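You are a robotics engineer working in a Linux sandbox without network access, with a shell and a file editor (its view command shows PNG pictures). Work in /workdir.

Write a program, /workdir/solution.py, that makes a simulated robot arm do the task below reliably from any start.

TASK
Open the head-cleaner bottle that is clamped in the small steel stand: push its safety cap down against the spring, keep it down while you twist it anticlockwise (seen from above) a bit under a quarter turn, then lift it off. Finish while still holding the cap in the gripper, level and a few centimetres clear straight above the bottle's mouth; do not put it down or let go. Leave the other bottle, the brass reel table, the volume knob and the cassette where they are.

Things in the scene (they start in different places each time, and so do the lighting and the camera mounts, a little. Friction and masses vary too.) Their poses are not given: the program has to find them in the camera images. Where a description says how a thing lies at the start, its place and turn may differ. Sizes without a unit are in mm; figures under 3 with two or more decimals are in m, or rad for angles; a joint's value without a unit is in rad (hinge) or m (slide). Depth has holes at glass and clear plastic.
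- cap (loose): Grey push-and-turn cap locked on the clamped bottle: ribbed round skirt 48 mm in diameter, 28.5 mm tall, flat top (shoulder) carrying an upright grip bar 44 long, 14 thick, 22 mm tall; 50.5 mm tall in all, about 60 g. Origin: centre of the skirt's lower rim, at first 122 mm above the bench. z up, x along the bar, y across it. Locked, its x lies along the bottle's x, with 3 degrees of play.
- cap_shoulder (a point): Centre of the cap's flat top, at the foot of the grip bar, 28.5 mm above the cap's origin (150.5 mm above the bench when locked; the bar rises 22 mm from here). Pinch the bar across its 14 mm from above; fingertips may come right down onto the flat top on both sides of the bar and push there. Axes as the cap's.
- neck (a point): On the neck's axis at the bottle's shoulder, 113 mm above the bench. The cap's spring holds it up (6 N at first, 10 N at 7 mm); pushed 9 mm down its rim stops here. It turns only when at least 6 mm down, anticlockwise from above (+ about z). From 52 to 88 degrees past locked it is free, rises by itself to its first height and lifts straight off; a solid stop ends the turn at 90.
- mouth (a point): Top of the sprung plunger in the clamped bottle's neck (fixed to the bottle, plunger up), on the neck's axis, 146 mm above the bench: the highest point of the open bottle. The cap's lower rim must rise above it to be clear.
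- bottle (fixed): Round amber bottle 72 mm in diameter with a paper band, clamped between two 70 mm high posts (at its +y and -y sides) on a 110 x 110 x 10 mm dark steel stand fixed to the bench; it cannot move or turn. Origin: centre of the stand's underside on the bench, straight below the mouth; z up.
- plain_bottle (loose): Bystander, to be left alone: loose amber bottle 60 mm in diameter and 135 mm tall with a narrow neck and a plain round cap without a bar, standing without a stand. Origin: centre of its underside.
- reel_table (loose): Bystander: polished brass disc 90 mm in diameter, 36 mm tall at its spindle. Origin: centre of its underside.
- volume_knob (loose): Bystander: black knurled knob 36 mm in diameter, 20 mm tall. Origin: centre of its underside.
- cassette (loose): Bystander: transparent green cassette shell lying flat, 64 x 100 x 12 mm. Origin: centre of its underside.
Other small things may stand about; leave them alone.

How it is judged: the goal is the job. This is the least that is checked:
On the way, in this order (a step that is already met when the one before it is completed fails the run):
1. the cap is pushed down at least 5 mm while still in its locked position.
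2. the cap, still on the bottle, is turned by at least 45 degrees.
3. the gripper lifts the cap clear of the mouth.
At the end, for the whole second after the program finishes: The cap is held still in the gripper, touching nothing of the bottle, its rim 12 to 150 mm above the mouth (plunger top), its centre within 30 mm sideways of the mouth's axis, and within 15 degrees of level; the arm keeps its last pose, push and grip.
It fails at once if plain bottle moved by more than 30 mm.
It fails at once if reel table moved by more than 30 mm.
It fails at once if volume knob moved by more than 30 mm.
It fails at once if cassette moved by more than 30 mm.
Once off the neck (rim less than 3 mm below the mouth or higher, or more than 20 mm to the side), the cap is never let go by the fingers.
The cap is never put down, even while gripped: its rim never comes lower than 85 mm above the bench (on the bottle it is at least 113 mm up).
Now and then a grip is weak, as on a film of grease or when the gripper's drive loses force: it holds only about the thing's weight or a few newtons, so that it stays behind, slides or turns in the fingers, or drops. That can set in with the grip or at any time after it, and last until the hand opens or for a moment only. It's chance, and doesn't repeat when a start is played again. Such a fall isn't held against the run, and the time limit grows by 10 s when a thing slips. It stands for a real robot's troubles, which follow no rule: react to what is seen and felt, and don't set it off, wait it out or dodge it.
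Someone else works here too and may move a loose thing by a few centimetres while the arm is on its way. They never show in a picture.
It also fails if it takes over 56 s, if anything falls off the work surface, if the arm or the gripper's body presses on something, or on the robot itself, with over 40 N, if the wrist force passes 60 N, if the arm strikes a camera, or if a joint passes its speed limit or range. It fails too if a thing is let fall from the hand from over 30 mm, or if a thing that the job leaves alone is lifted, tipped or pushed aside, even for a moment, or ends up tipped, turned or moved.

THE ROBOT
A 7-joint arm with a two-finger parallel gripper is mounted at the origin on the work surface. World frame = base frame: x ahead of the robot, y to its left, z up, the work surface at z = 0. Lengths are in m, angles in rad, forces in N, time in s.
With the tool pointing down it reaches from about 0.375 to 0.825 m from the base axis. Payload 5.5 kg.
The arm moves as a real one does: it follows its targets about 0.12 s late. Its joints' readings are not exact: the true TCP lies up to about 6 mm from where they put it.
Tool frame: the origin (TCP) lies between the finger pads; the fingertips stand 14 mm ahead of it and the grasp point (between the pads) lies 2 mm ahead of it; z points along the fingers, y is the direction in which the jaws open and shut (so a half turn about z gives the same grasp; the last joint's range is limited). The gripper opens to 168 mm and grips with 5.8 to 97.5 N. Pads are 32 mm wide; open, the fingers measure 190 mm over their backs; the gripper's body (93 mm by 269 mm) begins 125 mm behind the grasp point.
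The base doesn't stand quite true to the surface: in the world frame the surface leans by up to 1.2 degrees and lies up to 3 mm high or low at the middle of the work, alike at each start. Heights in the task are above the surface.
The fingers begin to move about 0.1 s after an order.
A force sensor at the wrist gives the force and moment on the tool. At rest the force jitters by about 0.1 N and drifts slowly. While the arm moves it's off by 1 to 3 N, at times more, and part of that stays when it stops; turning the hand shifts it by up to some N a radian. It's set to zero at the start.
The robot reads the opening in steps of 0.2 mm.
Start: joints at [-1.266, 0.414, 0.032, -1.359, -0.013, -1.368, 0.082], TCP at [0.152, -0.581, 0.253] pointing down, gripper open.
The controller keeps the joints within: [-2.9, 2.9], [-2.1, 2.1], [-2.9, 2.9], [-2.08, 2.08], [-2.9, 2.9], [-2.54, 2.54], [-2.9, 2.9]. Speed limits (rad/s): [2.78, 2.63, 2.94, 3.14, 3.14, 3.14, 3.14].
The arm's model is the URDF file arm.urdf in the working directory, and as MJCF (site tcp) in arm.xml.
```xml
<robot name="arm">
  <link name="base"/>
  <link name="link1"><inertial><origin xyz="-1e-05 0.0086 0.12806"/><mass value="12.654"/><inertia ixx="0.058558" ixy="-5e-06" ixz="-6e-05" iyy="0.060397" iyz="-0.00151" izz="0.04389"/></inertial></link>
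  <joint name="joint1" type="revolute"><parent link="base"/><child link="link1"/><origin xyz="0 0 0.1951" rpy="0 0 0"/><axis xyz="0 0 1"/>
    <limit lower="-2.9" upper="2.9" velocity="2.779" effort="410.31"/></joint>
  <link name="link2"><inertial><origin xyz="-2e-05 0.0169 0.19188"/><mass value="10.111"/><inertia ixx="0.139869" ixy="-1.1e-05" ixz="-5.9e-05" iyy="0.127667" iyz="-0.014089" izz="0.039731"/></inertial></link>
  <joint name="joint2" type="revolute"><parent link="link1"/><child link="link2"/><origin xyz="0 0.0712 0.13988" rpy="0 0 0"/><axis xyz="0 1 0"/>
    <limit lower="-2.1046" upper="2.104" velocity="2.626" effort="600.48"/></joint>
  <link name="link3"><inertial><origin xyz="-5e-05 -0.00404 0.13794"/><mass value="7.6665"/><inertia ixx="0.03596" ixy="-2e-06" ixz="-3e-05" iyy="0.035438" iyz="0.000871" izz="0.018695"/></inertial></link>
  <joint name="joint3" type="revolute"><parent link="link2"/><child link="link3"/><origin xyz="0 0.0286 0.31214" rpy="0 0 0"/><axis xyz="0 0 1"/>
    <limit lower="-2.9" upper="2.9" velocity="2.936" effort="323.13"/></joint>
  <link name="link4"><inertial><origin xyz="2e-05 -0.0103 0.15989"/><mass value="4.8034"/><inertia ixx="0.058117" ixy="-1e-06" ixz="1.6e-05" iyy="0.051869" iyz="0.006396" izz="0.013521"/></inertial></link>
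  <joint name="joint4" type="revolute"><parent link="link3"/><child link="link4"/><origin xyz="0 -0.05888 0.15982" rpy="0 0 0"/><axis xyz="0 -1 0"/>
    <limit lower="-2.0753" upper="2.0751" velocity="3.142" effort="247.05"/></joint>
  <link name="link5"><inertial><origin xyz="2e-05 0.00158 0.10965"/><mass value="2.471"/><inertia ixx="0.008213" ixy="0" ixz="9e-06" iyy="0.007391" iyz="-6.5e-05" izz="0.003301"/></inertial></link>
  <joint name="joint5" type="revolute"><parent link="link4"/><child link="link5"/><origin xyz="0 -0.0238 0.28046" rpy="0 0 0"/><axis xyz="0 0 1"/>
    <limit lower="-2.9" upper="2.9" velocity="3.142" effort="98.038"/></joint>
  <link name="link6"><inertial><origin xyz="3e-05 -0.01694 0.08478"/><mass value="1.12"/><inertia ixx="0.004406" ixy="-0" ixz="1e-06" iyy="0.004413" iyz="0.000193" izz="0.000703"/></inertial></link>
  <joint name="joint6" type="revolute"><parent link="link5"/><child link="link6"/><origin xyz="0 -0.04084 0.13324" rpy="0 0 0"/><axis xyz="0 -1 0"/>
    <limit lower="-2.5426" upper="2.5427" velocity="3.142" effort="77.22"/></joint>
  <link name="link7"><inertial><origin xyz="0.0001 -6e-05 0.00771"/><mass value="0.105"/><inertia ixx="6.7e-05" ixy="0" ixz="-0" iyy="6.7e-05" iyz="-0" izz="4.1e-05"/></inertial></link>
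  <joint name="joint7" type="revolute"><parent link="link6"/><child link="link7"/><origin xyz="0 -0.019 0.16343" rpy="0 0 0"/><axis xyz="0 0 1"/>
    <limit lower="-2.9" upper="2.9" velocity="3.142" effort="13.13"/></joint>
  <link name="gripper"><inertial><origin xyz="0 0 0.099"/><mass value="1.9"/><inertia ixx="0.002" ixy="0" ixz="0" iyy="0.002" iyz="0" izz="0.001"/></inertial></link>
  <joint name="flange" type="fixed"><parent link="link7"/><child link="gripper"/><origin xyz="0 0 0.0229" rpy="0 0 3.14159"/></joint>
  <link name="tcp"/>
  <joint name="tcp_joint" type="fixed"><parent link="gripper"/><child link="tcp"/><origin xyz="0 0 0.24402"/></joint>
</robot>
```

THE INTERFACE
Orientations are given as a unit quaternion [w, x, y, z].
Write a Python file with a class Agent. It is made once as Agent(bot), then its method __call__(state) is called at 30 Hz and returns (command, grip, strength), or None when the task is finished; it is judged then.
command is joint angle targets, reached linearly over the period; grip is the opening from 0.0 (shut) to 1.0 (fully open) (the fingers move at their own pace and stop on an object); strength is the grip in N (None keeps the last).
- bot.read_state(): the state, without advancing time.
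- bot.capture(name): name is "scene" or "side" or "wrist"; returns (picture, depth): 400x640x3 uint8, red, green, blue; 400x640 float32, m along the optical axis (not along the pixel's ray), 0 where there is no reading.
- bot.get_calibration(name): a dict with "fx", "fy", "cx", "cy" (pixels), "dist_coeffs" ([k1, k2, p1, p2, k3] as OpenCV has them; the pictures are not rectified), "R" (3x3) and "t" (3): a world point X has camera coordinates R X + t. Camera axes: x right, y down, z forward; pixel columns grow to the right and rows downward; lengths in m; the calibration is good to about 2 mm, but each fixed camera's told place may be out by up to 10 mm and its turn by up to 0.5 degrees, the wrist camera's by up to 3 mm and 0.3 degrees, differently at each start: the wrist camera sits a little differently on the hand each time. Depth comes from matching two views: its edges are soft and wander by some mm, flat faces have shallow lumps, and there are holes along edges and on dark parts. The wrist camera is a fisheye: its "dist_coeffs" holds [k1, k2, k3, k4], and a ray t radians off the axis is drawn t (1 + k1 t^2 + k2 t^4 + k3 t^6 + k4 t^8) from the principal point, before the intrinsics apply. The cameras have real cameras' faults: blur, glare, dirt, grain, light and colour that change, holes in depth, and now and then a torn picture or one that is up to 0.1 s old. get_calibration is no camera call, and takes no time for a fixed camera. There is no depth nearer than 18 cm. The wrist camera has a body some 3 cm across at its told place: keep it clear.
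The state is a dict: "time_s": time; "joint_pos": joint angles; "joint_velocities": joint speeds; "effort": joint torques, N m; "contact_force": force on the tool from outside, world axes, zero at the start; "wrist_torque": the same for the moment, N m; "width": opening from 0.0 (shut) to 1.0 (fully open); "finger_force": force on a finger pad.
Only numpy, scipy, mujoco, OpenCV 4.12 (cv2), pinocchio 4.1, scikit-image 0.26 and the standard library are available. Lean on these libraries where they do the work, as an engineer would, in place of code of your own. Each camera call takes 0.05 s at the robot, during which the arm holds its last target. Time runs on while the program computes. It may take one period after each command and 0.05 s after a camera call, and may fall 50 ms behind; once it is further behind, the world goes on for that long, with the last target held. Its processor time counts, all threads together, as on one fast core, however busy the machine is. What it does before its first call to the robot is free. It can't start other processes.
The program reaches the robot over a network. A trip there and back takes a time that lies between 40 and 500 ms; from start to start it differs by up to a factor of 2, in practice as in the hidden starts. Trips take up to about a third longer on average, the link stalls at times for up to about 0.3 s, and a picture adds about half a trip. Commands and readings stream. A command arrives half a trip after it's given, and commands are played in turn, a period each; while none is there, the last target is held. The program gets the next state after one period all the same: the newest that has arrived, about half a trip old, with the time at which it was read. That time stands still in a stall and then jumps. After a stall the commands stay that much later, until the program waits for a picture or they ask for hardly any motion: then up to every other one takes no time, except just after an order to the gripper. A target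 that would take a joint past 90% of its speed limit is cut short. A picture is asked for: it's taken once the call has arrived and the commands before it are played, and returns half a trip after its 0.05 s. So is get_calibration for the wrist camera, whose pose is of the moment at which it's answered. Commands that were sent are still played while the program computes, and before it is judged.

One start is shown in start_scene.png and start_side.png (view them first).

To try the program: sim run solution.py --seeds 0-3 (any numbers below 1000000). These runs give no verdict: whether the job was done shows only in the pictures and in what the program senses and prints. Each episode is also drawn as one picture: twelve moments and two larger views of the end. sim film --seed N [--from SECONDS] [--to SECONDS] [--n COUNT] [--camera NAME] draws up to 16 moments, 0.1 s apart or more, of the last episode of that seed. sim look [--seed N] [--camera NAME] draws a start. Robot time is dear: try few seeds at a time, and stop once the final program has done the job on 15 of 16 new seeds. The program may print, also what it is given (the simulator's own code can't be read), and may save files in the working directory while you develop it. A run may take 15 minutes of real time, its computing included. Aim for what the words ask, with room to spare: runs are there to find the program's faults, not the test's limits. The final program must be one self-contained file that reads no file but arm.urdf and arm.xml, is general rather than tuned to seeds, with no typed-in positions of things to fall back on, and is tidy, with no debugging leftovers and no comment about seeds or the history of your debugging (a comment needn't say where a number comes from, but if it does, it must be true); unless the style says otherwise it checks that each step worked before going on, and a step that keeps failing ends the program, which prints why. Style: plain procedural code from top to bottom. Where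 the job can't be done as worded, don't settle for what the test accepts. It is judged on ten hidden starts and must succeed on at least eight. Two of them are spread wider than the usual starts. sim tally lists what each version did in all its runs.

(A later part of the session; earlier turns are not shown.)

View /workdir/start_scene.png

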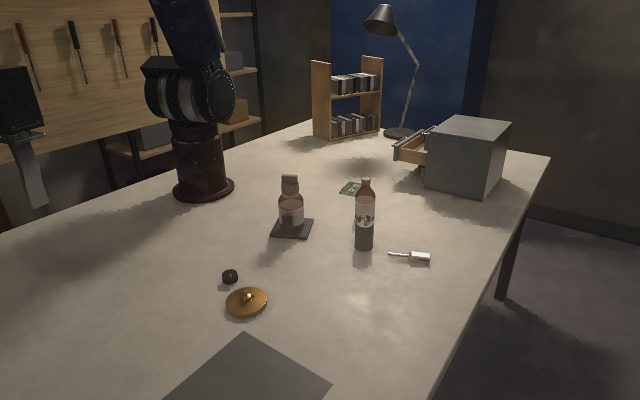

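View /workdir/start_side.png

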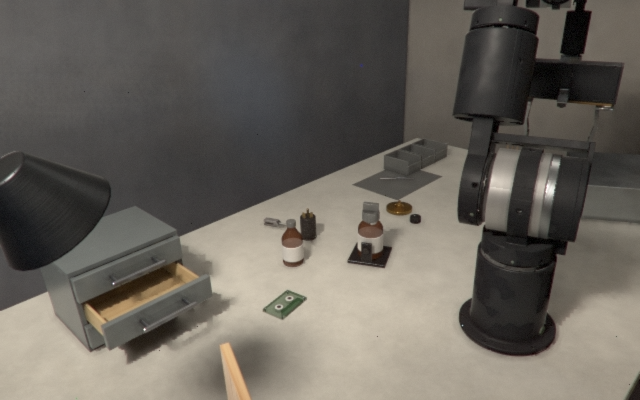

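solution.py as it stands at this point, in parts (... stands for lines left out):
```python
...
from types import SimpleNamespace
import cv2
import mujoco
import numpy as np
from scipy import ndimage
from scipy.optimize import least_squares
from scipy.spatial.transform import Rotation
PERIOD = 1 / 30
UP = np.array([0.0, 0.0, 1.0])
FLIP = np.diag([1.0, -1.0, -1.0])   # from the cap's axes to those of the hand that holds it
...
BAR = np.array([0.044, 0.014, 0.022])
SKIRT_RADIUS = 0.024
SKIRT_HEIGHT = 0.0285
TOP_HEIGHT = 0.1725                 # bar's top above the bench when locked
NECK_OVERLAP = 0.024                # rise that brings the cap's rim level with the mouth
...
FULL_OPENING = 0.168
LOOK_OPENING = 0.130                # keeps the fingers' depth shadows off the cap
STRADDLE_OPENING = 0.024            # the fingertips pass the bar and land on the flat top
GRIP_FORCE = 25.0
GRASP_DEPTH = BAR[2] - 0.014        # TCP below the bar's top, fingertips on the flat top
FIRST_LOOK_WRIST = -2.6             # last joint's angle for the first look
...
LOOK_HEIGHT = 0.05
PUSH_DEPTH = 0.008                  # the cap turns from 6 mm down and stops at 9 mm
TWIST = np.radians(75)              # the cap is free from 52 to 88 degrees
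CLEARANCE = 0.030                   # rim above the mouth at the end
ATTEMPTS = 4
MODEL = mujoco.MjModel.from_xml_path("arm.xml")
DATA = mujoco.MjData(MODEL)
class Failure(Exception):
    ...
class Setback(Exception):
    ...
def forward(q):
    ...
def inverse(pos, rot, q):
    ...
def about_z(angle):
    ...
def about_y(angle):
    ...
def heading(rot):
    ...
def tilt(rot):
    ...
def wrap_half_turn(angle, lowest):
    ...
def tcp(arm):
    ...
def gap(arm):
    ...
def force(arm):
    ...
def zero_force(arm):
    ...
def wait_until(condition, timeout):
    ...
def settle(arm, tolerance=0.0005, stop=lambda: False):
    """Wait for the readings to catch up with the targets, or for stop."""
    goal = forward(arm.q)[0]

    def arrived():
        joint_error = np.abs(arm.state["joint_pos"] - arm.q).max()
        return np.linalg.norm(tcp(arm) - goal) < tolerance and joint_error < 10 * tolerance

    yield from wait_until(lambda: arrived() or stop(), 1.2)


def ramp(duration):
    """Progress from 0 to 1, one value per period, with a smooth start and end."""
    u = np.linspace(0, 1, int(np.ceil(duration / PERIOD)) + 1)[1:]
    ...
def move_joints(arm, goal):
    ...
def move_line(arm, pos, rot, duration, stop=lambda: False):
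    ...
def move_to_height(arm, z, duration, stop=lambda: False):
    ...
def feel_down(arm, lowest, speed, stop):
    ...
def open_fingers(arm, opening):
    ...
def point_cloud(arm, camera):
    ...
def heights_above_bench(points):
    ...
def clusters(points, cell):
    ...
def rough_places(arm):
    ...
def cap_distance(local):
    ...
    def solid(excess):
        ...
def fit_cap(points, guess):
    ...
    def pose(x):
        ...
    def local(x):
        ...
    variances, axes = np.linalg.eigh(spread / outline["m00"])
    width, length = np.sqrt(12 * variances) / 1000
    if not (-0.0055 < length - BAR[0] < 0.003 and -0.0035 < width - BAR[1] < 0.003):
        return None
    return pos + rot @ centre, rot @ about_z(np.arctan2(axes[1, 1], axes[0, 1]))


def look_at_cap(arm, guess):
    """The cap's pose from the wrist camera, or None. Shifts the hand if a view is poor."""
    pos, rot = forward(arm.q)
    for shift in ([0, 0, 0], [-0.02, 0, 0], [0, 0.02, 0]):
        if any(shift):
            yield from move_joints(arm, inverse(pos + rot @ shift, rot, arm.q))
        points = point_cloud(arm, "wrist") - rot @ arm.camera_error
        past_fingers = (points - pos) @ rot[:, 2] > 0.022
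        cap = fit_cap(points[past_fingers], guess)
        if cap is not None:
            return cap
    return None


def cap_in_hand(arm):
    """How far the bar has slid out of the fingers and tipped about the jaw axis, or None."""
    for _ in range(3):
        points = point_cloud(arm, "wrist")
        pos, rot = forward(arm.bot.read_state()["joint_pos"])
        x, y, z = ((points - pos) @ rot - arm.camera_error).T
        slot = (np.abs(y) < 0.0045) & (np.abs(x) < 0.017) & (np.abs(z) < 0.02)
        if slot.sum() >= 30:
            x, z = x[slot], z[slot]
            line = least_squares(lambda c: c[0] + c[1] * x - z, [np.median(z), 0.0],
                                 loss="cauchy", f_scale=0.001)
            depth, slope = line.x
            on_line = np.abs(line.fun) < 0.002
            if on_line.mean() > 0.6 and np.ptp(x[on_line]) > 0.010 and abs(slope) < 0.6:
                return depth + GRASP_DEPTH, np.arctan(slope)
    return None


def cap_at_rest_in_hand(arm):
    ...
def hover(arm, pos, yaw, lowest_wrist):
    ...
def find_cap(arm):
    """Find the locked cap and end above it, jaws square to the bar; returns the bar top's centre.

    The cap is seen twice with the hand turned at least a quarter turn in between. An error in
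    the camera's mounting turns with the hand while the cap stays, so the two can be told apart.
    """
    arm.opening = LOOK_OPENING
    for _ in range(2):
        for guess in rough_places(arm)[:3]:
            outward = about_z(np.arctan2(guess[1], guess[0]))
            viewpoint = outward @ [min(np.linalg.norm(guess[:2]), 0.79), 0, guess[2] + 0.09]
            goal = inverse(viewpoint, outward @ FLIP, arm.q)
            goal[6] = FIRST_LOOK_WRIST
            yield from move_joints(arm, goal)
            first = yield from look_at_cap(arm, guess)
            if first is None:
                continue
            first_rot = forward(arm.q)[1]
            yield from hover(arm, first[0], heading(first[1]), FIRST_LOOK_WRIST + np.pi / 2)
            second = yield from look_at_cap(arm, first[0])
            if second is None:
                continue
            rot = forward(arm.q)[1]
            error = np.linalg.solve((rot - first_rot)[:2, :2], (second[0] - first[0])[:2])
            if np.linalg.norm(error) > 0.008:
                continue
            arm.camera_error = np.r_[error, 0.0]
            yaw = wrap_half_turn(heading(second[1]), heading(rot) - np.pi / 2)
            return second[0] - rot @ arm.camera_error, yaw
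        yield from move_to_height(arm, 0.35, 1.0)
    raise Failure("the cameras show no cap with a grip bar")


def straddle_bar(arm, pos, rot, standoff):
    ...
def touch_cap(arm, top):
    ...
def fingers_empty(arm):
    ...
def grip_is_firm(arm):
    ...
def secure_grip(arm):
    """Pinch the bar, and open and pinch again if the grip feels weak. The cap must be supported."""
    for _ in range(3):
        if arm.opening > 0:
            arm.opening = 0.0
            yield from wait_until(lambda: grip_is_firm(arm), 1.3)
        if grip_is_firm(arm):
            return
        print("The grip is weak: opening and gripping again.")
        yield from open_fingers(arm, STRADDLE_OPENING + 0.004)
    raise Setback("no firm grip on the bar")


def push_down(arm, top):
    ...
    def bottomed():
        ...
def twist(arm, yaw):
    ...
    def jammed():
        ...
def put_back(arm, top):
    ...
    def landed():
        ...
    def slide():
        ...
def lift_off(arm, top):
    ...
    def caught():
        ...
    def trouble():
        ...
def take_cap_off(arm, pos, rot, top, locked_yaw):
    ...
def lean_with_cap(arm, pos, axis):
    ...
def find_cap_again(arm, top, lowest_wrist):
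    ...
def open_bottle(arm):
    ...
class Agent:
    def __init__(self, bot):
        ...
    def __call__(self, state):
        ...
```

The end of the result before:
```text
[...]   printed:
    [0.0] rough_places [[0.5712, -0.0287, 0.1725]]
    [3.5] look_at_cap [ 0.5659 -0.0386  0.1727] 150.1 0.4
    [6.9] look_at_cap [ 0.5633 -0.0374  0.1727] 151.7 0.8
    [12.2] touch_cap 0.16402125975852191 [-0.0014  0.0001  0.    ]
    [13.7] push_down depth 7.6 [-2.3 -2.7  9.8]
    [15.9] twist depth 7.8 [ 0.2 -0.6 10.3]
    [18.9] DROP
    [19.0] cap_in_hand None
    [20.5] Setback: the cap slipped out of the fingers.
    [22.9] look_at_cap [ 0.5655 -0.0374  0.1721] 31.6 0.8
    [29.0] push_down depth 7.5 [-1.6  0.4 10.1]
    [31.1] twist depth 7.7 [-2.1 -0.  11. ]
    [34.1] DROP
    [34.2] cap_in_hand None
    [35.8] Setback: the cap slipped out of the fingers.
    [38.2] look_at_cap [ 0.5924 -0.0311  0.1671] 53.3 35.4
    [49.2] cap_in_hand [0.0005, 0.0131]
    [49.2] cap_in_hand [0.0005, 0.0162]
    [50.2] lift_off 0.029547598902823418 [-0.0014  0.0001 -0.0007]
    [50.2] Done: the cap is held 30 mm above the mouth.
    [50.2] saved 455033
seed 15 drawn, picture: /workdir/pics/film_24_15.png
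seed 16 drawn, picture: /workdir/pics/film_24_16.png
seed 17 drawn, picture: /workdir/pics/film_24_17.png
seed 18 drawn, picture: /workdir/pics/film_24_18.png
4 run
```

```bash
cd /workdir; python3 - <<'E'
s=open('solution.py').read()
def rep(a,b):
    global s
    assert a in s,a
    s=s.replace(a,b)
a=s.index("def look_at_cap"); b=s.index("def cap_in_hand")
s=s[:a]+'''def look_at_cap(arm, guess):
    """The cap's pose from two wrist pictures that agree, or None. Shifts the hand if need be."""
    pos, rot = forward(arm.q)
    earlier = []
    for shift in ([0, 0, 0], [-0.02, 0, 0], [0, 0.02, 0]):
        if any(shift):
            yield from move_joints(arm, inverse(pos + rot @ shift, rot, arm.q))
        for _ in range(3):
            points = point_cloud(arm, "wrist") - rot @ arm.camera_error
            past_fingers = (points - pos) @ rot[:, 2] > 0.022
            cap = fit_cap(points[past_fingers], guess)
            if cap is None:
                continue
            for other in earlier:
                if np.linalg.norm(cap[0] - other) < 0.0012:
                    return (cap[0] + other) / 2, cap[1]
            earlier.append(cap[0])
    return None


'''+s[b:]
rep("arrived() or stop(), 1.2)","arrived() or stop(), 1.5)")
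rep("grip_is_firm(arm), 1.3)","grip_is_firm(arm), 1.5)")
rep('''returns the bar top's centre.

    The cap is seen''','''returns its place and heading.

    The cap is seen''')
open('solution.py','w').write(s)
E
cat solution.py; awk 'length>100' solution.py
```

```text
"""Open the push-and-turn cap of the clamped bottle and hold it above the mouth.

The fixed cameras give the bottle's rough place, the wrist camera the cap's pose and touch its
height. Functions that take robot time are generators that yield once per control period.
"""
from types import SimpleNamespace

import cv2
import mujoco
import numpy as np
from scipy import ndimage
from scipy.optimize import least_squares
from scipy.spatial.transform import Rotation

PERIOD = 1 / 30
UP = np.array([0.0, 0.0, 1.0])
FLIP = np.diag([1.0, -1.0, -1.0])   # from the cap's axes to those of the hand that holds it

# The cap. Its pose is that of the centre of the bar's top face.
BAR = np.array([0.044, 0.014, 0.022])
SKIRT_RADIUS = 0.024
SKIRT_HEIGHT = 0.0285
TOP_HEIGHT = 0.1725                 # bar's top above the bench when locked
NECK_OVERLAP = 0.024                # rise that brings the cap's rim level with the mouth

# The hand.
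FULL_OPENING = 0.168
LOOK_OPENING = 0.130                # keeps the fingers' depth shadows off the cap
STRADDLE_OPENING = 0.024            # the fingertips pass the bar and land on the flat top
GRIP_FORCE = 25.0
GRASP_DEPTH = BAR[2] - 0.014        # TCP below the bar's top, fingertips on the flat top
FIRST_LOOK_WRIST = -2.6             # last joint's angle for the first look

# The job.
LOOK_HEIGHT = 0.05
PUSH_DEPTH = 0.008                  # the cap turns from 6 mm down and stops at 9 mm
TWIST = np.radians(75)              # the cap is free from 52 to 88 degrees
CLEARANCE = 0.030                   # rim above the mouth at the end
ATTEMPTS = 4

MODEL = mujoco.MjModel.from_xml_path("arm.xml")
DATA = mujoco.MjData(MODEL)


class Failure(Exception):
    """The job can't go on."""


class Setback(Exception):
    """This attempt went wrong with the cap out of the hand or on the neck; try again."""


# ---------------------------------------------------------------- kinematics

def forward(q):
    """Position and rotation matrix of the TCP."""
    DATA.qpos[:] = q
    mujoco.mj_kinematics(MODEL, DATA)
    return DATA.site("tcp").xpos.copy(), DATA.site("tcp").xmat.reshape(3, 3).copy()


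def inverse(pos, rot, q):
    """Joint angles near q for a TCP pose; the redundant third joint stays as it is."""
    q = q.copy()
    used = [0, 1, 3, 4, 5, 6]
    jac = np.zeros((6, 7))
    for _ in range(50):
        now_pos, now_rot = forward(q)
        error = np.r_[pos - now_pos, Rotation.from_matrix(rot @ now_rot.T).as_rotvec()]
        if np.abs(error).max() < 1e-6:
            if np.any(np.abs(q[:6]) > MODEL.jnt_range[:6, 1] - 0.005):
                break
            return q
        mujoco.mj_comPos(MODEL, DATA)
        mujoco.mj_jacSite(MODEL, DATA, jac[:3], jac[3:], MODEL.site("tcp").id)
        step = np.linalg.solve(jac[:, used], error)
        q[used] += step * min(1.0, 0.3 / np.abs(step).max())
    raise Failure(f"the point {pos.round(3)} is out of reach")


def about_z(angle):
    return Rotation.from_euler("z", angle).as_matrix()


def about_y(angle):
    return Rotation.from_euler("y", angle).as_matrix()


def heading(rot):
    return np.arctan2(rot[1, 0], rot[0, 0])


def tilt(rot):
    return np.arccos(min(1.0, abs(rot[2, 2])))


def wrap_half_turn(angle, lowest):
    """The angle, moved by half turns into [lowest, lowest + pi)."""
    return (angle - lowest) % np.pi + lowest


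# ---------------------------------------------------------------- motion and touch

def tcp(arm):
    return forward(arm.state["joint_pos"])[0]


def gap(arm):
    return arm.state["width"] * FULL_OPENING


def force(arm):
    """Force on the tool since the last call of zero_force."""
    return arm.state["contact_force"] - arm.force_zero


def zero_force(arm):
    arm.force_zero = arm.state["contact_force"].copy()


def wait_until(condition, timeout):
    """Hold the targets until the condition is met; returns whether it was."""
    for _ in range(round(timeout / PERIOD)):
        if condition():
            return True
        yield
    return condition()


def settle(arm, tolerance=0.0005, stop=lambda: False):
    """Wait for the readings to catch up with the targets, or for stop."""
    goal = forward(arm.q)[0]

    def arrived():
        joint_error = np.abs(arm.state["joint_pos"] - arm.q).max()
        return np.linalg.norm(tcp(arm) - goal) < tolerance and joint_error < 10 * tolerance

    yield from wait_until(lambda: arrived() or stop(), 1.5)


def ramp(duration):
    """Progress from 0 to 1, one value per period, with a smooth start and end."""
    u = np.linspace(0, 1, int(np.ceil(duration / PERIOD)) + 1)[1:]
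    return u * u * (3 - 2 * u)


def move_joints(arm, goal):
    """Move through free space."""
    start = arm.q
    speeds = np.array([0.7, 0.7, 0.7, 0.7, 1.0, 1.0, 1.5])
    for u in ramp(max(0.7, (np.abs(goal - start) / speeds).max())):
        arm.q = start + u * (goal - start)
        yield
    yield from settle(arm)


def move_line(arm, pos, rot, duration, stop=lambda: False):
    """Move the TCP in a straight line; returns False if stop cut the move short."""
    start_pos, start_rot = forward(arm.q)
    turn = Rotation.from_matrix(rot @ start_rot.T).as_rotvec()
    for u in ramp(duration):
        if stop():
            return False
        step_rot = Rotation.from_rotvec(u * turn).as_matrix() @ start_rot
        arm.q = inverse(start_pos + u * (pos - start_pos), step_rot, arm.q)
        yield
    return True


def move_to_height(arm, z, duration, stop=lambda: False):
    pos, rot = forward(arm.q)
    return (yield from move_line(arm, np.r_[pos[:2], z], rot, duration, stop))


def feel_down(arm, lowest, speed, stop):
    """Creep down until stop is met; returns the TCP's height then, or None at the lowest height.

    The target stays close to the last reading, so a slow link can't drive the hand in hard.
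    """
    pos, rot = forward(arm.q)
    free_z = tcp(arm)[2]
    for _ in range(round(10 / PERIOD)):
        if stop():
            return (free_z + tcp(arm)[2]) / 2
        free_z = tcp(arm)[2]
        if free_z < lowest:
            break
        pos[2] = min(pos[2], max(pos[2] - speed * PERIOD, free_z - 0.003))
        arm.q = inverse(pos, rot, arm.q)
        yield
    return None


def open_fingers(arm, opening):
    arm.opening = opening
    if not (yield from wait_until(lambda: abs(gap(arm) - opening) < 0.002, 2.5)):
        raise Failure("the fingers don't open as ordered")


# ---------------------------------------------------------------- vision

def point_cloud(arm, camera):
    """Take a depth picture; returns its points in the world frame."""
    depth = arm.bot.capture(camera)[1]
    cal = arm.bot.get_calibration(camera)
    if camera not in arm.rays:
        matrix = np.array([[cal["fx"], 0, cal["cx"]], [0, cal["fy"], cal["cy"]], [0, 0, 1]])
        pixels = np.indices(depth.shape, dtype=float)[::-1].reshape(2, -1).T[:, None].copy()
        lens = cv2.fisheye if camera == "wrist" else cv2
        xy = lens.undistortPoints(pixels, matrix, np.asarray(cal["dist_coeffs"]))[:, 0]
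        arm.rays[camera] = np.c_[xy, np.ones(len(xy))]
    depth = depth.ravel()
    seen = depth > 0
    return (arm.rays[camera][seen] * depth[seen, None] - cal["t"]) @ cal["R"]


def heights_above_bench(points):
    terms = np.c_[points[:, :2], np.ones(len(points))]
    flat = np.flatnonzero(np.abs(points[:, 2]) < 0.04)[::5]
    for _ in range(4):
        plane = np.linalg.lstsq(terms[flat], points[flat, 2], rcond=None)[0]
        error = points[flat, 2] - terms[flat] @ plane
        flat = flat[np.abs(error) < 2 * error.std()]
    return points[:, 2] - terms @ plane


def clusters(points, cell):
    """Index arrays of the groups of points that hang together, seen from above."""
    if len(points) == 0:
        return []
    cells = ((points[:, :2] - points[:, :2].min(axis=0)) / cell).astype(int)
    grid = np.zeros(cells.max(axis=0) + 1, bool)
    grid[tuple(cells.T)] = True
    labels, count = ndimage.label(grid, np.ones((3, 3)))
    return [np.flatnonzero(labels[tuple(cells.T)] == k + 1) for k in range(count)]


def rough_places(arm):
    """Places where the fixed cameras see something slim that is as tall as the capped bottle.

    Those that both cameras see come first, then those nearest in height.
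    """
    sightings = []
    for camera in ("scene", "side"):
        points = point_cloud(arm, camera)
        reach = np.linalg.norm(points[:, :2], axis=1)
        points = points[(reach > 0.25) & (reach < 0.95)]
        height = heights_above_bench(points)
        tall = (height > TOP_HEIGHT - 0.032) & (height < 0.3)
        points, height = points[tall], height[tall]
        for group in clusters(points, 0.015):
            centre = np.median(points[group, :2], axis=0)
            spread = np.percentile(np.linalg.norm(points[group, :2] - centre, axis=1), 80)
            misfit = abs(np.percentile(height[group], 97) - TOP_HEIGHT)
            in_reach = 0.34 < np.linalg.norm(centre) < 0.85
            if len(group) >= 15 and spread < 0.035 and misfit < 0.02 and in_reach:
                sightings.append((misfit, centre))
    places = []
    while sightings:
        first = sightings[0][1]
        same = [s for s in sightings if np.linalg.norm(s[1] - first) < 0.06]
        sightings = [s for s in sightings if np.linalg.norm(s[1] - first) >= 0.06]
        places.append((-len(same), min(s[0] for s in same), np.mean([s[1] for s in same], axis=0)))
    return [np.r_[p[2], TOP_HEIGHT] for p in sorted(places, key=lambda p: p[:2])]


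def cap_distance(local):
    """Signed distances from the cap's surface of points given in the cap's frame."""
    def solid(excess):
        return np.linalg.norm(np.maximum(excess, 0), axis=1) + np.minimum(excess.max(axis=1), 0)

    bar = np.abs(local + UP * BAR[2] / 2) - BAR / 2
    skirt = np.c_[np.linalg.norm(local[:, :2], axis=1) - SKIRT_RADIUS,
                  np.abs(local[:, 2] + BAR[2] + SKIRT_HEIGHT / 2) - SKIRT_HEIGHT / 2]
    return np.minimum(solid(bar), solid(skirt))


def fit_cap(points, guess):
    """Pose of a roughly upright cap near the guess, or None if the points show none."""
    offset = points - guess
    points = points[(np.linalg.norm(offset[:, :2], axis=1) < 0.055) & (np.abs(offset[:, 2]) < 0.04)]
    if len(points) < 200:
        return None
    top = points[points[:, 2] > np.percentile(points[:, 2], 95) - 0.010]
    start = np.median(top, axis=0)
    along = np.linalg.eigh(np.cov(top[:, :2].T))[1][:, 1]
    start_rot = about_z(np.arctan2(along[1], along[0]))
    offset = points - start
    points = points[(np.linalg.norm(offset[:, :2], axis=1) < 0.038) & (offset[:, 2] > -0.04)]

    def pose(x):
        return start + x[:3], Rotation.from_rotvec(x[3:]).as_matrix() @ start_rot

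    def local(x):
        pos, rot = pose(x)
        return (points - pos) @ rot

    fit = least_squares(lambda x: cap_distance(local(x)), np.zeros(6), loss="soft_l1",
                        f_scale=0.0007, x_scale=[0.001] * 3 + [0.05] * 3, max_nfev=40)
    pos, rot = pose(fit.x)
    x, y, z = local(fit.x).T
    on_bar = (np.abs(z) < 0.004) & (np.abs(x) < 0.028) & (np.abs(y) < 0.011)
    on_flat = np.abs(z + BAR[2]) < 0.003
    if np.mean(np.abs(fit.fun) < 0.002) < 0.75 or min(on_bar.sum(), on_flat.sum()) < 100:
        return None

    # Soft edges pull the fit sideways; the outline of the bar's top places the cap better.
    outline = cv2.moments(cv2.convexHull(np.c_[x, y][on_bar].astype(np.float32) * 1000))
    centre = np.array([outline["m10"], outline["m01"], 0]) / outline["m00"] / 1000
    spread = np.array([[outline["mu20"], outline["mu11"]], [outline["mu11"], outline["mu02"]]])
    variances, axes = np.linalg.eigh(spread / outline["m00"])
    width, length = np.sqrt(12 * variances) / 1000
    if not (-0.0055 < length - BAR[0] < 0.003 and -0.0035 < width - BAR[1] < 0.003):
        return None
    return pos + rot @ centre, rot @ about_z(np.arctan2(axes[1, 1], axes[0, 1]))


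def look_at_cap(arm, guess):
    """The cap's pose from two wrist pictures that agree, or None. Shifts the hand if need be."""
    pos, rot = forward(arm.q)
    earlier = []
    for shift in ([0, 0, 0], [-0.02, 0, 0], [0, 0.02, 0]):
        if any(shift):
            yield from move_joints(arm, inverse(pos + rot @ shift, rot, arm.q))
        for _ in range(3):
            points = point_cloud(arm, "wrist") - rot @ arm.camera_error
            past_fingers = (points - pos) @ rot[:, 2] > 0.022
            cap = fit_cap(points[past_fingers], guess)
            if cap is None:
                continue
            for other in earlier:
                if np.linalg.norm(cap[0] - other) < 0.0012:
                    return (cap[0] + other) / 2, cap[1]
            earlier.append(cap[0])
    return None


def cap_in_hand(arm):
    """How far the bar has slid out of the fingers and tipped about the jaw axis, or None."""
    for _ in range(3):
        points = point_cloud(arm, "wrist")
        pos, rot = forward(arm.bot.read_state()["joint_pos"])
        x, y, z = ((points - pos) @ rot - arm.camera_error).T
        slot = (np.abs(y) < 0.0045) & (np.abs(x) < 0.017) & (np.abs(z) < 0.02)
        if slot.sum() >= 30:
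            x, z = x[slot], z[slot]
            line = least_squares(lambda c: c[0] + c[1] * x - z, [np.median(z), 0.0],
                                 loss="cauchy", f_scale=0.001)
            depth, slope = line.x
            on_line = np.abs(line.fun) < 0.002
            if on_line.mean() > 0.6 and np.ptp(x[on_line]) > 0.010 and abs(slope) < 0.6:
                return depth + GRASP_DEPTH, np.arctan(slope)
    return None


def cap_at_rest_in_hand(arm):
    """Like cap_in_hand, but None unless two pictures in a row agree."""
    before = cap_in_hand(arm)
    for _ in range(2):
        after = cap_in_hand(arm) if before else None
        if after and abs(after[0] - before[0]) < 0.0007:
            return after
        before = after
    return None


# ---------------------------------------------------------------- steps of the job

def hover(arm, pos, yaw, lowest_wrist):
    """Bring the hand over a cap's bar, with the last joint in a half turn from lowest_wrist."""
    goal = inverse(pos + LOOK_HEIGHT * UP, about_z(yaw) @ FLIP, arm.q)
    goal[6] = wrap_half_turn(goal[6], lowest_wrist)
    yield from move_joints(arm, goal)


def find_cap(arm):
    """Find the locked cap and end above it, jaws square to the bar; returns its place and heading.

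    The cap is seen twice with the hand turned at least a quarter turn in between. An error in
    the camera's mounting turns with the hand while the cap stays, so the two can be told apart.
    """
    arm.opening = LOOK_OPENING
    for _ in range(2):
        for guess in rough_places(arm)[:3]:
            outward = about_z(np.arctan2(guess[1], guess[0]))
            viewpoint = outward @ [min(np.linalg.norm(guess[:2]), 0.79), 0, guess[2] + 0.09]
            goal = inverse(viewpoint, outward @ FLIP, arm.q)
            goal[6] = FIRST_LOOK_WRIST
            yield from move_joints(arm, goal)
            first = yield from look_at_cap(arm, guess)
            if first is None:
                continue
            first_rot = forward(arm.q)[1]
            yield from hover(arm, first[0], heading(first[1]), FIRST_LOOK_WRIST + np.pi / 2)
            second = yield from look_at_cap(arm, first[0])
            if second is None:
                continue
            rot = forward(arm.q)[1]
            error = np.linalg.solve((rot - first_rot)[:2, :2], (second[0] - first[0])[:2])
            if np.linalg.norm(error) > 0.008:
                continue
            arm.camera_error = np.r_[error, 0.0]
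            yaw = wrap_half_turn(heading(second[1]), heading(rot) - np.pi / 2)
            return second[0] - rot @ arm.camera_error, yaw
        yield from move_to_height(arm, 0.35, 1.0)
    raise Failure("the cameras show no cap with a grip bar")


def straddle_bar(arm, pos, rot, standoff):
    """Lower the parted fingers on both sides of the bar, to standoff above the cap's flat top."""
    arm.opening = STRADDLE_OPENING
    axis, hand = rot[:, 2], rot @ FLIP
    yield from move_line(arm, pos + 0.024 * axis, hand, 0.7)
    yield from open_fingers(arm, STRADDLE_OPENING)
    yield from settle(arm)
    zero_force(arm)
    clear = yield from move_line(arm, pos + (standoff - GRASP_DEPTH) * axis, hand, 1.3,
                                 lambda: np.linalg.norm(force(arm)) > 8)
    if not clear:
        raise Setback("the fingers met something on the way down")
    yield from settle(arm, 0.001)


def touch_cap(arm, top):
    """Feel for the flat top of the locked cap; returns the TCP's height at the touch."""
    zero_force(arm)
    touch = yield from feel_down(arm, top[2] - GRASP_DEPTH - 0.007, 0.006,
                                 lambda: arm.state["finger_force"] > 1.5 or force(arm)[2] > 4)
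    if touch is None:
        raise Setback("the fingertips didn't find the cap's flat top")
    return touch


def fingers_empty(arm):
    return gap(arm) < BAR[1] - 0.004


def grip_is_firm(arm):
    return abs(gap(arm) - BAR[1]) < 0.002 and arm.state["finger_force"] > 0.75 * GRIP_FORCE


def secure_grip(arm):
    """Pinch the bar, and open and pinch again if the grip feels weak. The cap must be supported."""
    for _ in range(3):
        if arm.opening > 0:
            arm.opening = 0.0
            yield from wait_until(lambda: grip_is_firm(arm), 1.5)
        if grip_is_firm(arm):
            return
        print("The grip is weak: opening and gripping again.")
        yield from open_fingers(arm, STRADDLE_OPENING + 0.004)
    raise Setback("no firm grip on the bar")


def push_down(arm, top):
    """Press the cap down against its spring, to just above the solid stop."""
    goal = top[2] - GRASP_DEPTH - PUSH_DEPTH

    def bottomed():
        return force(arm)[2] > 18

    target = goal - 0.0004          # the arm gives way a little under the spring's force
    for _ in range(3):
        yield from move_to_height(arm, target, 0.9, bottomed)
        yield from settle(arm, 0.001, bottomed)
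        short = tcp(arm)[2] - goal
        if short < 0.0008 or (bottomed() and short < 0.0015):
            if force(arm)[2] < 4:
                raise Setback("the cap's spring can't be felt")
            return
        if bottomed():
            break
        target -= min(short, 0.001)
    raise Setback("the cap doesn't go down far enough")


def twist(arm, yaw):
    """Turn the pressed cap until its bar has the given heading."""
    rest = arm.state["wrist_torque"][2]

    def jammed():
        return (abs(arm.state["wrist_torque"][2] - rest) > 0.5 or gap(arm) > BAR[1] + 0.004
                or np.linalg.norm(force(arm)) > 40)

    if not (yield from move_line(arm, forward(arm.q)[0], about_z(yaw) @ FLIP, 2.0, jammed)):
        raise Setback("the cap didn't turn with the hand")
    yield from settle(arm, 0.002)


def put_back(arm, top):
    """Lower a badly held cap onto the neck, the only place where the fingers may open."""
    def landed():
        return force(arm)[2] > 4 or fingers_empty(arm)

    def slide():
        held = cap_in_hand(arm)
        return held[0] if held else 0.0

    seated_z = top[2] - GRASP_DEPTH
    zero_force(arm)
    over_mouth = seated_z + NECK_OVERLAP + 0.005 + slide()
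    if tcp(arm)[2] > over_mouth:
        yield from move_to_height(arm, over_mouth, 0.8, landed)
    yield from feel_down(arm, seated_z + 0.001, 0.02, landed)
    if fingers_empty(arm) or tcp(arm)[2] - slide() < seated_z + NECK_OVERLAP - 0.006:
        return
    yield from move_to_height(arm, over_mouth + CLEARANCE, 1.5)
    if not fingers_empty(arm):
        raise Failure("the cap is badly held and won't go back on the neck for a new grip")


def lift_off(arm, top):
    """Lift the freed cap until it hangs still, level and clear straight above the mouth.

    Returns the height of its rim above the mouth.
    """
    def caught():
        return force(arm)[2] < -12

    def trouble():
        return caught() or not grip_is_firm(arm)

    seated_z = top[2] - GRASP_DEPTH
    level = about_z(heading(forward(arm.q)[1])) @ FLIP
    if tcp(arm)[2] < seated_z:
        yield from move_to_height(arm, seated_z + 0.003, 0.9, trouble)
    slide, tipped = 0.0, 0.0
    for _ in range(4):
        goal = np.r_[top[:2], seated_z + NECK_OVERLAP + CLEARANCE + slide]
        duration = np.clip(np.linalg.norm(goal - tcp(arm)) / 0.028, 1.0, 2.0)
        yield from move_line(arm, goal, level @ about_y(tipped), duration, trouble)
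        yield from settle(arm, 0.001, caught)
        if caught():
            raise Setback("the cap is still caught on the neck")
        held = None if fingers_empty(arm) else cap_at_rest_in_hand(arm)
        yield
        if fingers_empty(arm):
            raise Setback("the cap slipped out of the fingers")
        if held is None or not grip_is_firm(arm):
            break
        slide, tipped = held
        if slide > 0.015:
            break
        pos, rot = forward(arm.state["joint_pos"])
        clearance = pos[2] - seated_z - NECK_OVERLAP - slide
        centred = np.linalg.norm(pos[:2] - top[:2]) < 0.003
        is_level = tilt(rot @ about_y(-tipped)) < np.radians(5)
        if centred and is_level and clearance > CLEARANCE - 0.004:
            return clearance
    yield from put_back(arm, top)
    raise Setback("the cap wasn't held firmly")


def take_cap_off(arm, pos, rot, top, locked_yaw):
    """One attempt on the cap as it is now at pos, rot; returns the clearance reached.

    top is the centre of the bar's top when locked. A touch on the locked cap corrects its height.
    """
    turned = wrap_half_turn(heading(rot) - locked_yaw, -np.pi / 4)
    seated = pos[2] < top[2] + 0.004 and tilt(rot) < np.radians(1)
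    if seated and abs(turned) < np.radians(8):
        yield from straddle_bar(arm, pos, rot, 0.005)
        top[2] = (yield from touch_cap(arm, pos)) + GRASP_DEPTH
        arm.camera_error[2] += top[2] - pos[2]
    else:
        yield from straddle_bar(arm, pos, rot, 0.001)
    yield from secure_grip(arm)
    if seated and abs(turned - TWIST) > np.radians(8):
        yield from push_down(arm, top)
        yield from secure_grip(arm)
        yield from twist(arm, locked_yaw + TWIST)
        yield from secure_grip(arm)
    return (yield from lift_off(arm, top))


def lean_with_cap(arm, pos, axis):
    """Lean the hand as near to a tilted cap's axis as the arm can reach.

    Returns the cap pose to aim for, raised so that the fingertips stay off the slanting flat top.
    """
    upright = forward(arm.q)[1] @ FLIP
    lean = Rotation.align_vectors([axis], [UP])[0].as_rotvec()
    for share in np.linspace(1, 0, 11):
        rot = Rotation.from_rotvec(share * lean).as_matrix() @ upright
        raised = SKIRT_RADIUS * np.sin((1 - share) * np.linalg.norm(lean))
        aim = pos - GRASP_DEPTH * axis + (GRASP_DEPTH + raised) * rot[:, 2]
        try:
            for height in (LOOK_HEIGHT, -GRASP_DEPTH - 0.005):
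                inverse(aim + height * rot[:, 2], rot @ FLIP, arm.q)
        except Failure:
            continue
        yield from move_line(arm, aim + LOOK_HEIGHT * rot[:, 2], rot @ FLIP, 1.5)
        return aim, rot
    raise Failure("the tilted cap is out of reach")


def find_cap_again(arm, top, lowest_wrist):
    """Let go, rise, see how the cap now sits on the neck and line up over it; returns its pose."""
    yield from open_fingers(arm, STRADDLE_OPENING + 0.010)
    yield from move_to_height(arm, max(top[2] + LOOK_HEIGHT, tcp(arm)[2]), 1.0)
    yield from open_fingers(arm, LOOK_OPENING)
    yield from settle(arm)
    cap = yield from look_at_cap(arm, top)
    if cap is None:
        raise Failure("the cap is no longer to be seen on the bottle")
    pos, rot = cap
    untilt = Rotation.align_vectors([UP], [rot[:, 2]])[0].as_matrix()
    yield from hover(arm, pos, heading(untilt @ rot), lowest_wrist)
    if tilt(rot) > np.radians(5):
        return (yield from lean_with_cap(arm, pos, rot[:, 2]))
    return pos, forward(arm.q)[1] @ FLIP


def open_bottle(arm):
    top, locked_yaw = yield from find_cap(arm)
    lowest_wrist = np.clip(arm.q[6] - 2.2, -2.8, -0.35)   # spans the cap's whole turn
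    pos, rot = top.copy(), about_z(locked_yaw)
    for attempt in range(ATTEMPTS):
        if attempt > 0:
            pos, rot = yield from find_cap_again(arm, top, lowest_wrist)
        try:
            clearance = yield from take_cap_off(arm, pos, rot, top, locked_yaw)
        except Setback as setback:
            print(f"Setback: {setback}.")
        else:
            print(f"Done: the cap is held {clearance * 1000:.0f} mm above the mouth.")
            return
    raise Failure(f"the cap is not off after {ATTEMPTS} attempts")


class Agent:
    def __init__(self, bot):
        state = bot.read_state()
        self.arm = SimpleNamespace(bot=bot, state=state, q=state["joint_pos"].copy(),
                                   opening=FULL_OPENING, force_zero=np.zeros(3),
                                   camera_error=np.zeros(3), rays={})
        self.job = open_bottle(self.arm)

    def __call__(self, state):
        self.arm.state = state
        try:
            next(self.job)
        except StopIteration:
            return None
        except Failure as failure:
            print(f"Stopped: {failure}.")
            return None
        return self.arm.q, self.arm.opening / FULL_OPENING, GRIP_FORCE
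```

```bash
cd /workdir; sim run solution.py --seeds 100-107
```

```text
seed 100: ran (22.73 s, 0.12 s of it while the program computed)
  peaks (forces smoothed over 0.04 s; joint_speed as a share of its limit): {'wrist_N': 10.31, 'joint_speed': 0.7}
  printed:
    Done: the cap is held 30 mm above the mouth.
seed 101: ran (21.92 s, 0.12 s of it while the program computed)
  peaks (forces smoothed over 0.04 s; joint_speed as a share of its limit): {'wrist_N': 13.29, 'joint_speed': 0.71}
  printed:
    Done: the cap is held 30 mm above the mouth.
seed 102: ran (21.59 s, 0.11 s of it while the program computed)
  peaks (forces smoothed over 0.04 s; joint_speed as a share of its limit): {'wrist_N': 10.5, 'joint_speed': 0.7}
  printed:
    Done: the cap is held 30 mm above the mouth.
seed 103: ran (22.22 s, 0.06 s of it while the program computed)
  peaks (forces smoothed over 0.04 s; joint_speed as a share of its limit): {'wrist_N': 10.22, 'joint_speed': 0.7}
  printed:
    Done: the cap is held 30 mm above the mouth.
seed 104: ran (22.3 s, 0.05 s of it while the program computed)
  peaks (forces smoothed over 0.04 s; joint_speed as a share of its limit): {'wrist_N': 10.38, 'joint_speed': 0.71}
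  printed:
    Done: the cap is held 30 mm above the mouth.
seed 105: ran (23.84 s, 0.05 s of it while the program computed)
  peaks (forces smoothed over 0.04 s; joint_speed as a share of its limit): {'wrist_N': 10.2, 'joint_speed': 0.7}
  printed:
    Done: the cap is held 30 mm above the mouth.
seed 106: ran (20.88 s, 0.11 s of it while the program computed)
  peaks (forces smoothed over 0.04 s; joint_speed as a share of its limit): {'wrist_N': 10.03, 'joint_speed': 0.71}
  printed:
    Done: the cap is held 30 mm above the mouth.
seed 107: ran (19.95 s, 0.12 s of it while the program computed)
  peaks (forces smoothed over 0.04 s; joint_speed as a share of its limit): {'wrist_N': 10.15, 'joint_speed': 0.71}
  printed:
    Done: the cap is held 30 mm above the mouth.
seed 100 drawn, picture: /workdir/pics/film_32_100.png
seed 101 drawn, picture: /workdir/pics/film_32_101.png
seed 102 drawn, picture: /workdir/pics/film_32_102.png
seed 103 drawn, picture: /workdir/pics/film_32_103.png
seed 104 drawn, picture: /workdir/pics/film_32_104.png
seed 105 drawn, picture: /workdir/pics/film_32_105.png
seed 106 drawn, picture: /workdir/pics/film_32_106.png
seed 107 drawn, picture: /workdir/pics/film_32_107.png
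8 run
```

```bash
cd /workdir; sim run solution.py --seeds 108-115 | grep -v drawn; cat > m.py <<'E'
import cv2,glob,numpy as np
for k,rng in enumerate((range(100,108),range(108,116))):
    t=[]
    for s in rng:
        im=cv2.imread(glob.glob(f'pics/film_*_{s}.png')[0])[675:]
        a=np.hstack([cv2.resize(im[170:290,240:360],(300,300)),im[100:400,680:1100]]); cv2.putText(a,str(s),(5,25),0,.8,(0,255,255),2); t.append(a)
    cv2.imwrite(f'pics/end{k}.png',np.vstack([np.hstack(t[i:i+2]) for i in range(0,8,2)]))
E
python3 m.py
```

View /workdir/pics/end0.png

View /workdir/pics/end1.png

```text
seed 108: ran (22.11 s, 0.11 s of it while the program computed)
  peaks (forces smoothed over 0.04 s; joint_speed as a share of its limit): {'wrist_N': 10.34, 'joint_speed': 0.71}
  printed:
    Done: the cap is held 30 mm above the mouth.
seed 109: ran (23.89 s, 0.11 s of it while the program computed)
  peaks (forces smoothed over 0.04 s; joint_speed as a share of its limit): {'wrist_N': 10.43, 'joint_speed': 0.71}
  printed:
    Done: the cap is held 30 mm above the mouth.
seed 110: ran (21.81 s, 0.06 s of it while the program computed)
  peaks (forces smoothed over 0.04 s; joint_speed as a share of its limit): {'wrist_N': 10.46, 'joint_speed': 0.71}
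  printed:
    Done: the cap is held 30 mm above the mouth.
seed 111: ran (23.97 s, 0.11 s of it while the program computed)
  peaks (forces smoothed over 0.04 s; joint_speed as a share of its limit): {'wrist_N': 10.14, 'joint_speed': 0.7}
  printed:
    Done: the cap is held 30 mm above the mouth.
seed 112: ran (23.63 s, 0.1 s of it while the program computed)
  peaks (forces smoothed over 0.04 s; joint_speed as a share of its limit): {'wrist_N': 12.35, 'joint_speed': 0.71}
  printed:
    Done: the cap is held 30 mm above the mouth.
seed 113: ran (21.75 s)
  peaks (forces smoothed over 0.04 s; joint_speed as a share of its limit): {'wrist_N': 10.4, 'joint_speed': 0.7}
  printed:
    Done: the cap is held 30 mm above the mouth.
seed 114: ran (20.17 s, 0.06 s of it while the program computed)
  peaks (forces smoothed over 0.04 s; joint_speed as a share of its limit): {'wrist_N': 10.68, 'joint_speed': 0.71}
  printed:
    Done: the cap is held 30 mm above the mouth.
seed 115: ran (22.02 s, 0.06 s of it while the program computed)
  peaks (forces smoothed over 0.04 s; joint_speed as a share of its limit): {'wrist_N': 10.54, 'joint_speed': 0.71}
  printed:
    Done: the cap is held 30 mm above the mouth.
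8 run
```

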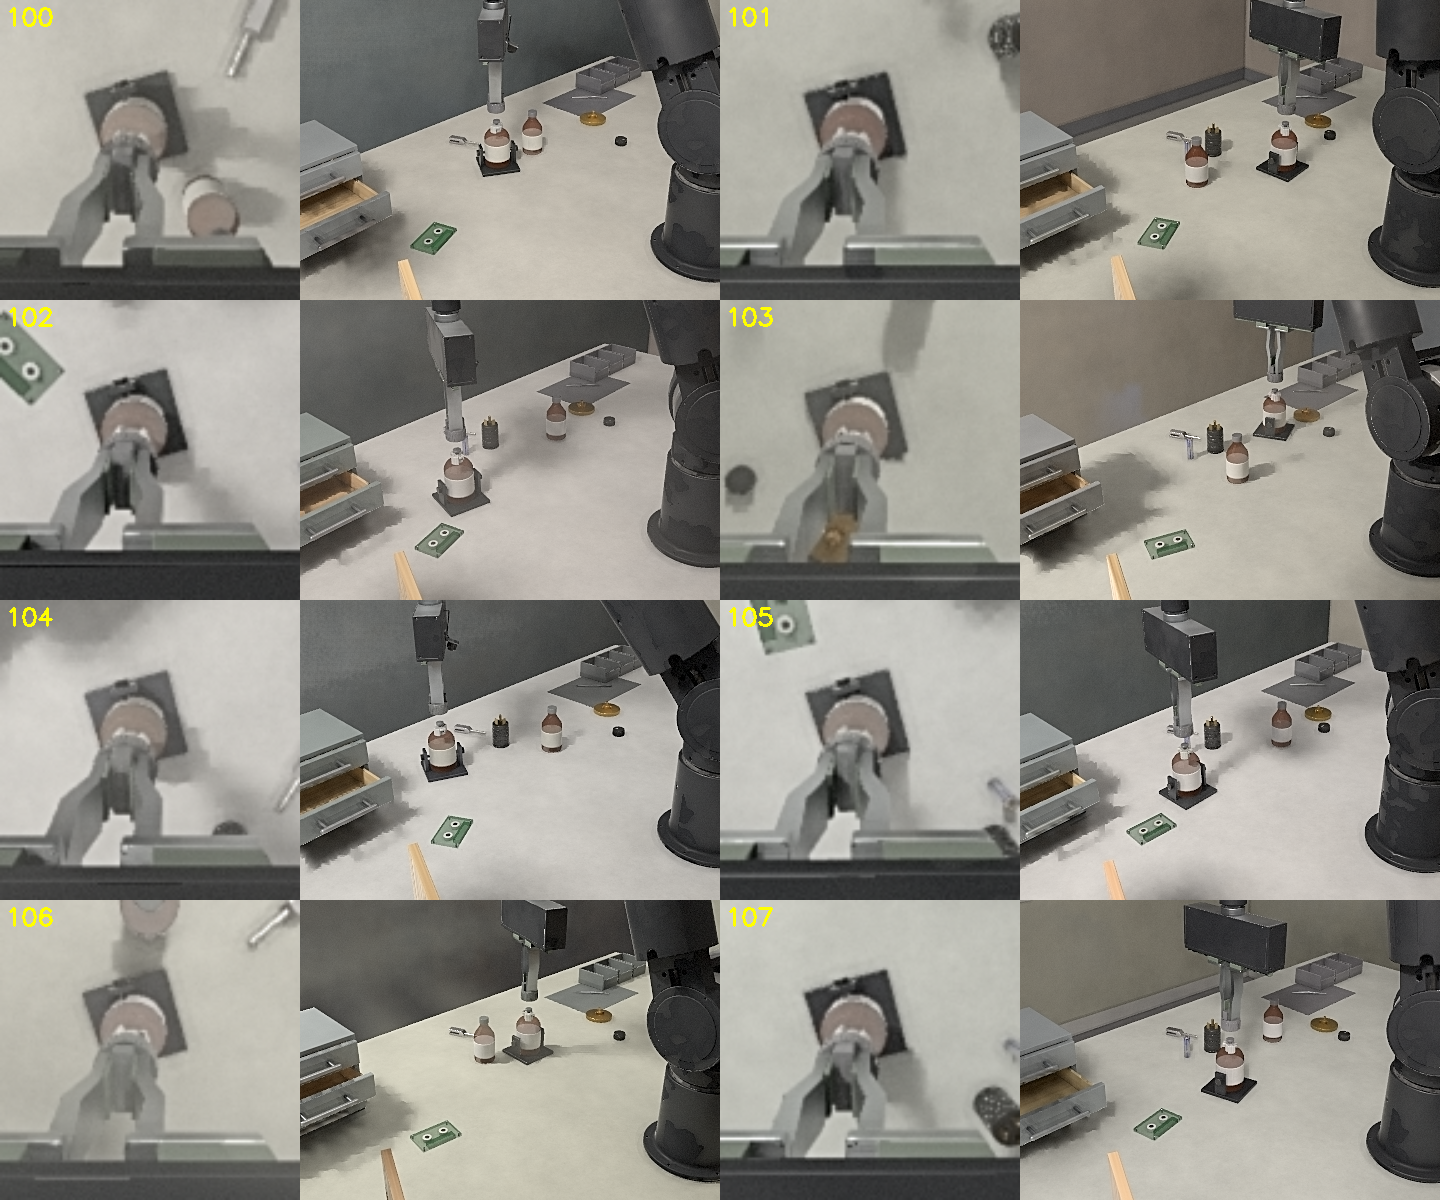

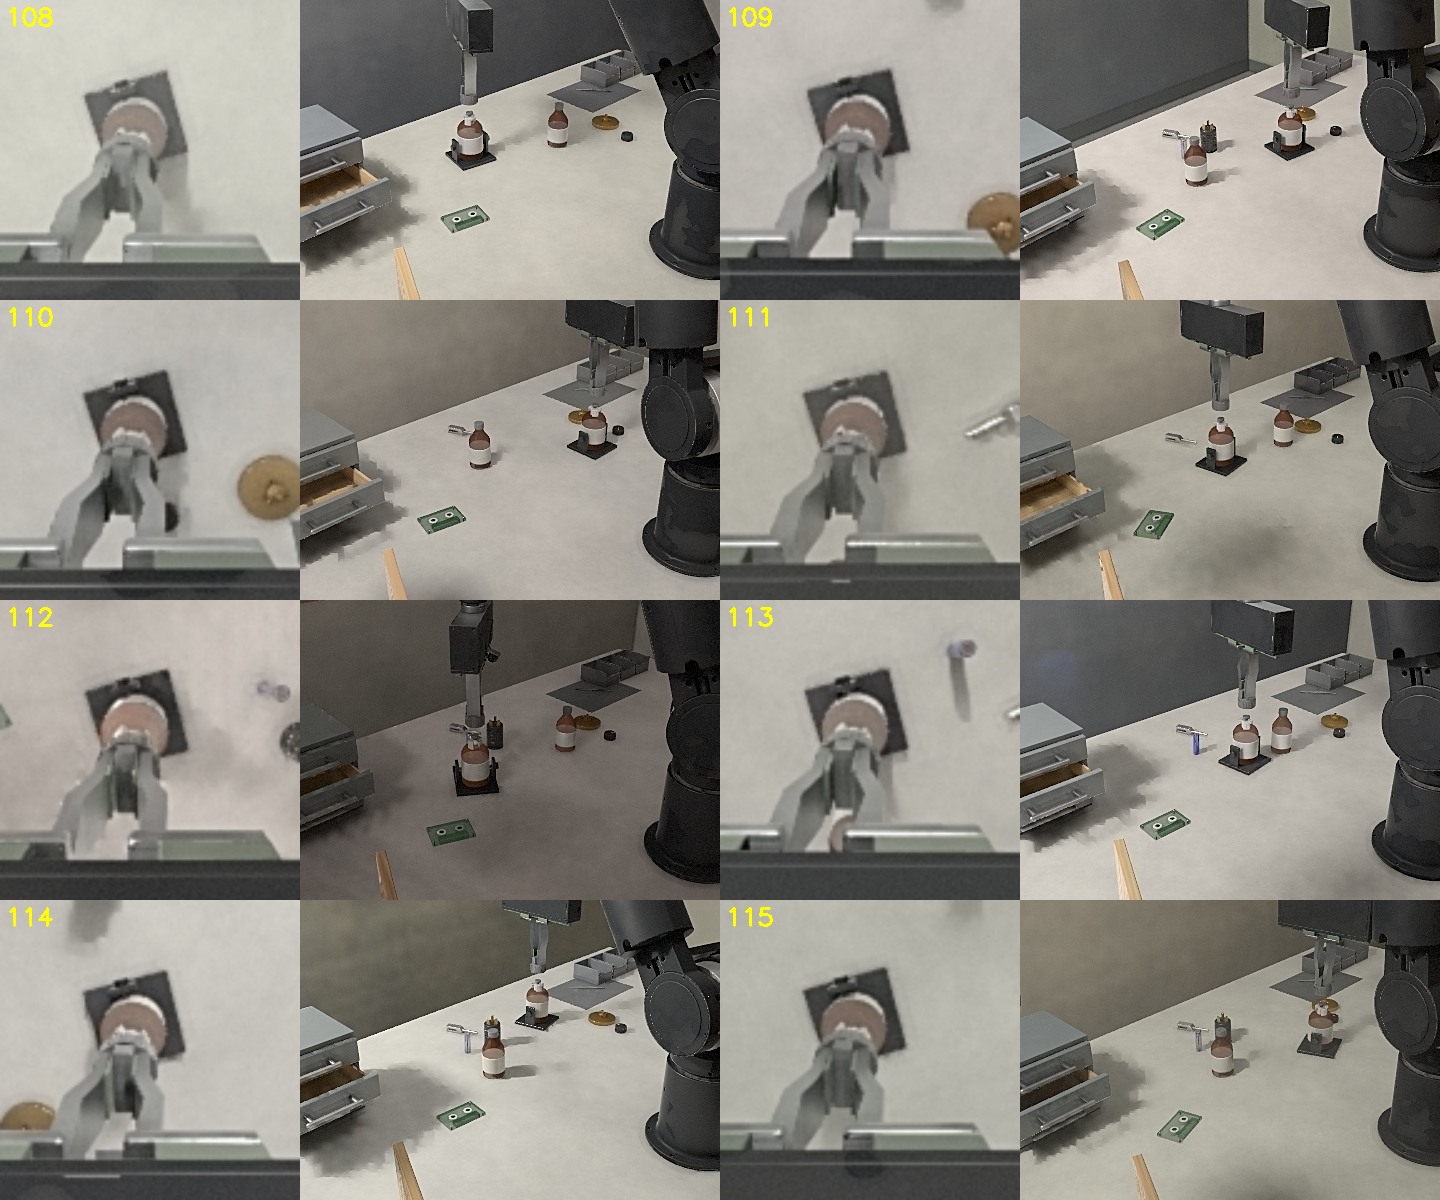

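```bash
cd /workdir; sim tally; mkdir -p dev_files; mv base.py dev.py dev2.py dump.py f_*.py fine.py harness.py lib.py m.py probe*.py sol_dbg.py t.py t2.py v.py data dev_files/; rm -rf __pycache__; ls
```

```text
version 1, probe0.py: 2 runs, on seeds 0-1; peak wrist force 0 N, highest fall 0 mm, largest shift of a thing to be left alone 0 mm
version 2, probe1.py: 3 runs, on seeds 2-4; peak wrist force 3 N, highest fall 0 mm, largest shift of a thing to be left alone 0 mm
version 3, probe2.py: 2 runs, on seeds 2-3; peak wrist force 38 N, highest fall 0 mm, largest shift of a thing to be left alone 0 mm
version 4, dev.py: 4 runs, on seeds 5-8; peak wrist force 12 N, highest fall 0 mm, largest shift of a thing to be left alone 0 mm
version 5, dev.py: 3 runs, on seeds 9-11; peak wrist force 10 N, highest fall 28 mm, largest shift of a thing to be left alone 0 mm
version 6, dev2.py: 2 runs, on seeds 12-13; peak wrist force 10 N, highest fall 0 mm, largest shift of a thing to be left alone 0 mm
version 7, dev.py: 4 runs, on seeds 14-17; peak wrist force 10 N, highest fall 130 mm, largest shift of a thing to be left alone 0 mm
version 8, dev.py: 4 runs, on seeds 15-18; peak wrist force 14 N, highest fall 41 mm, largest shift of a thing to be left alone 0 mm
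version 9, solution.py as it stands: 16 runs, on seeds 100-115; peak wrist force 13 N, highest fall 0 mm, largest shift of a thing to be left alone 0 mm
arm.urdf
arm.xml
dev_files
pics
solution.py
start_scene.png
start_side.png
```

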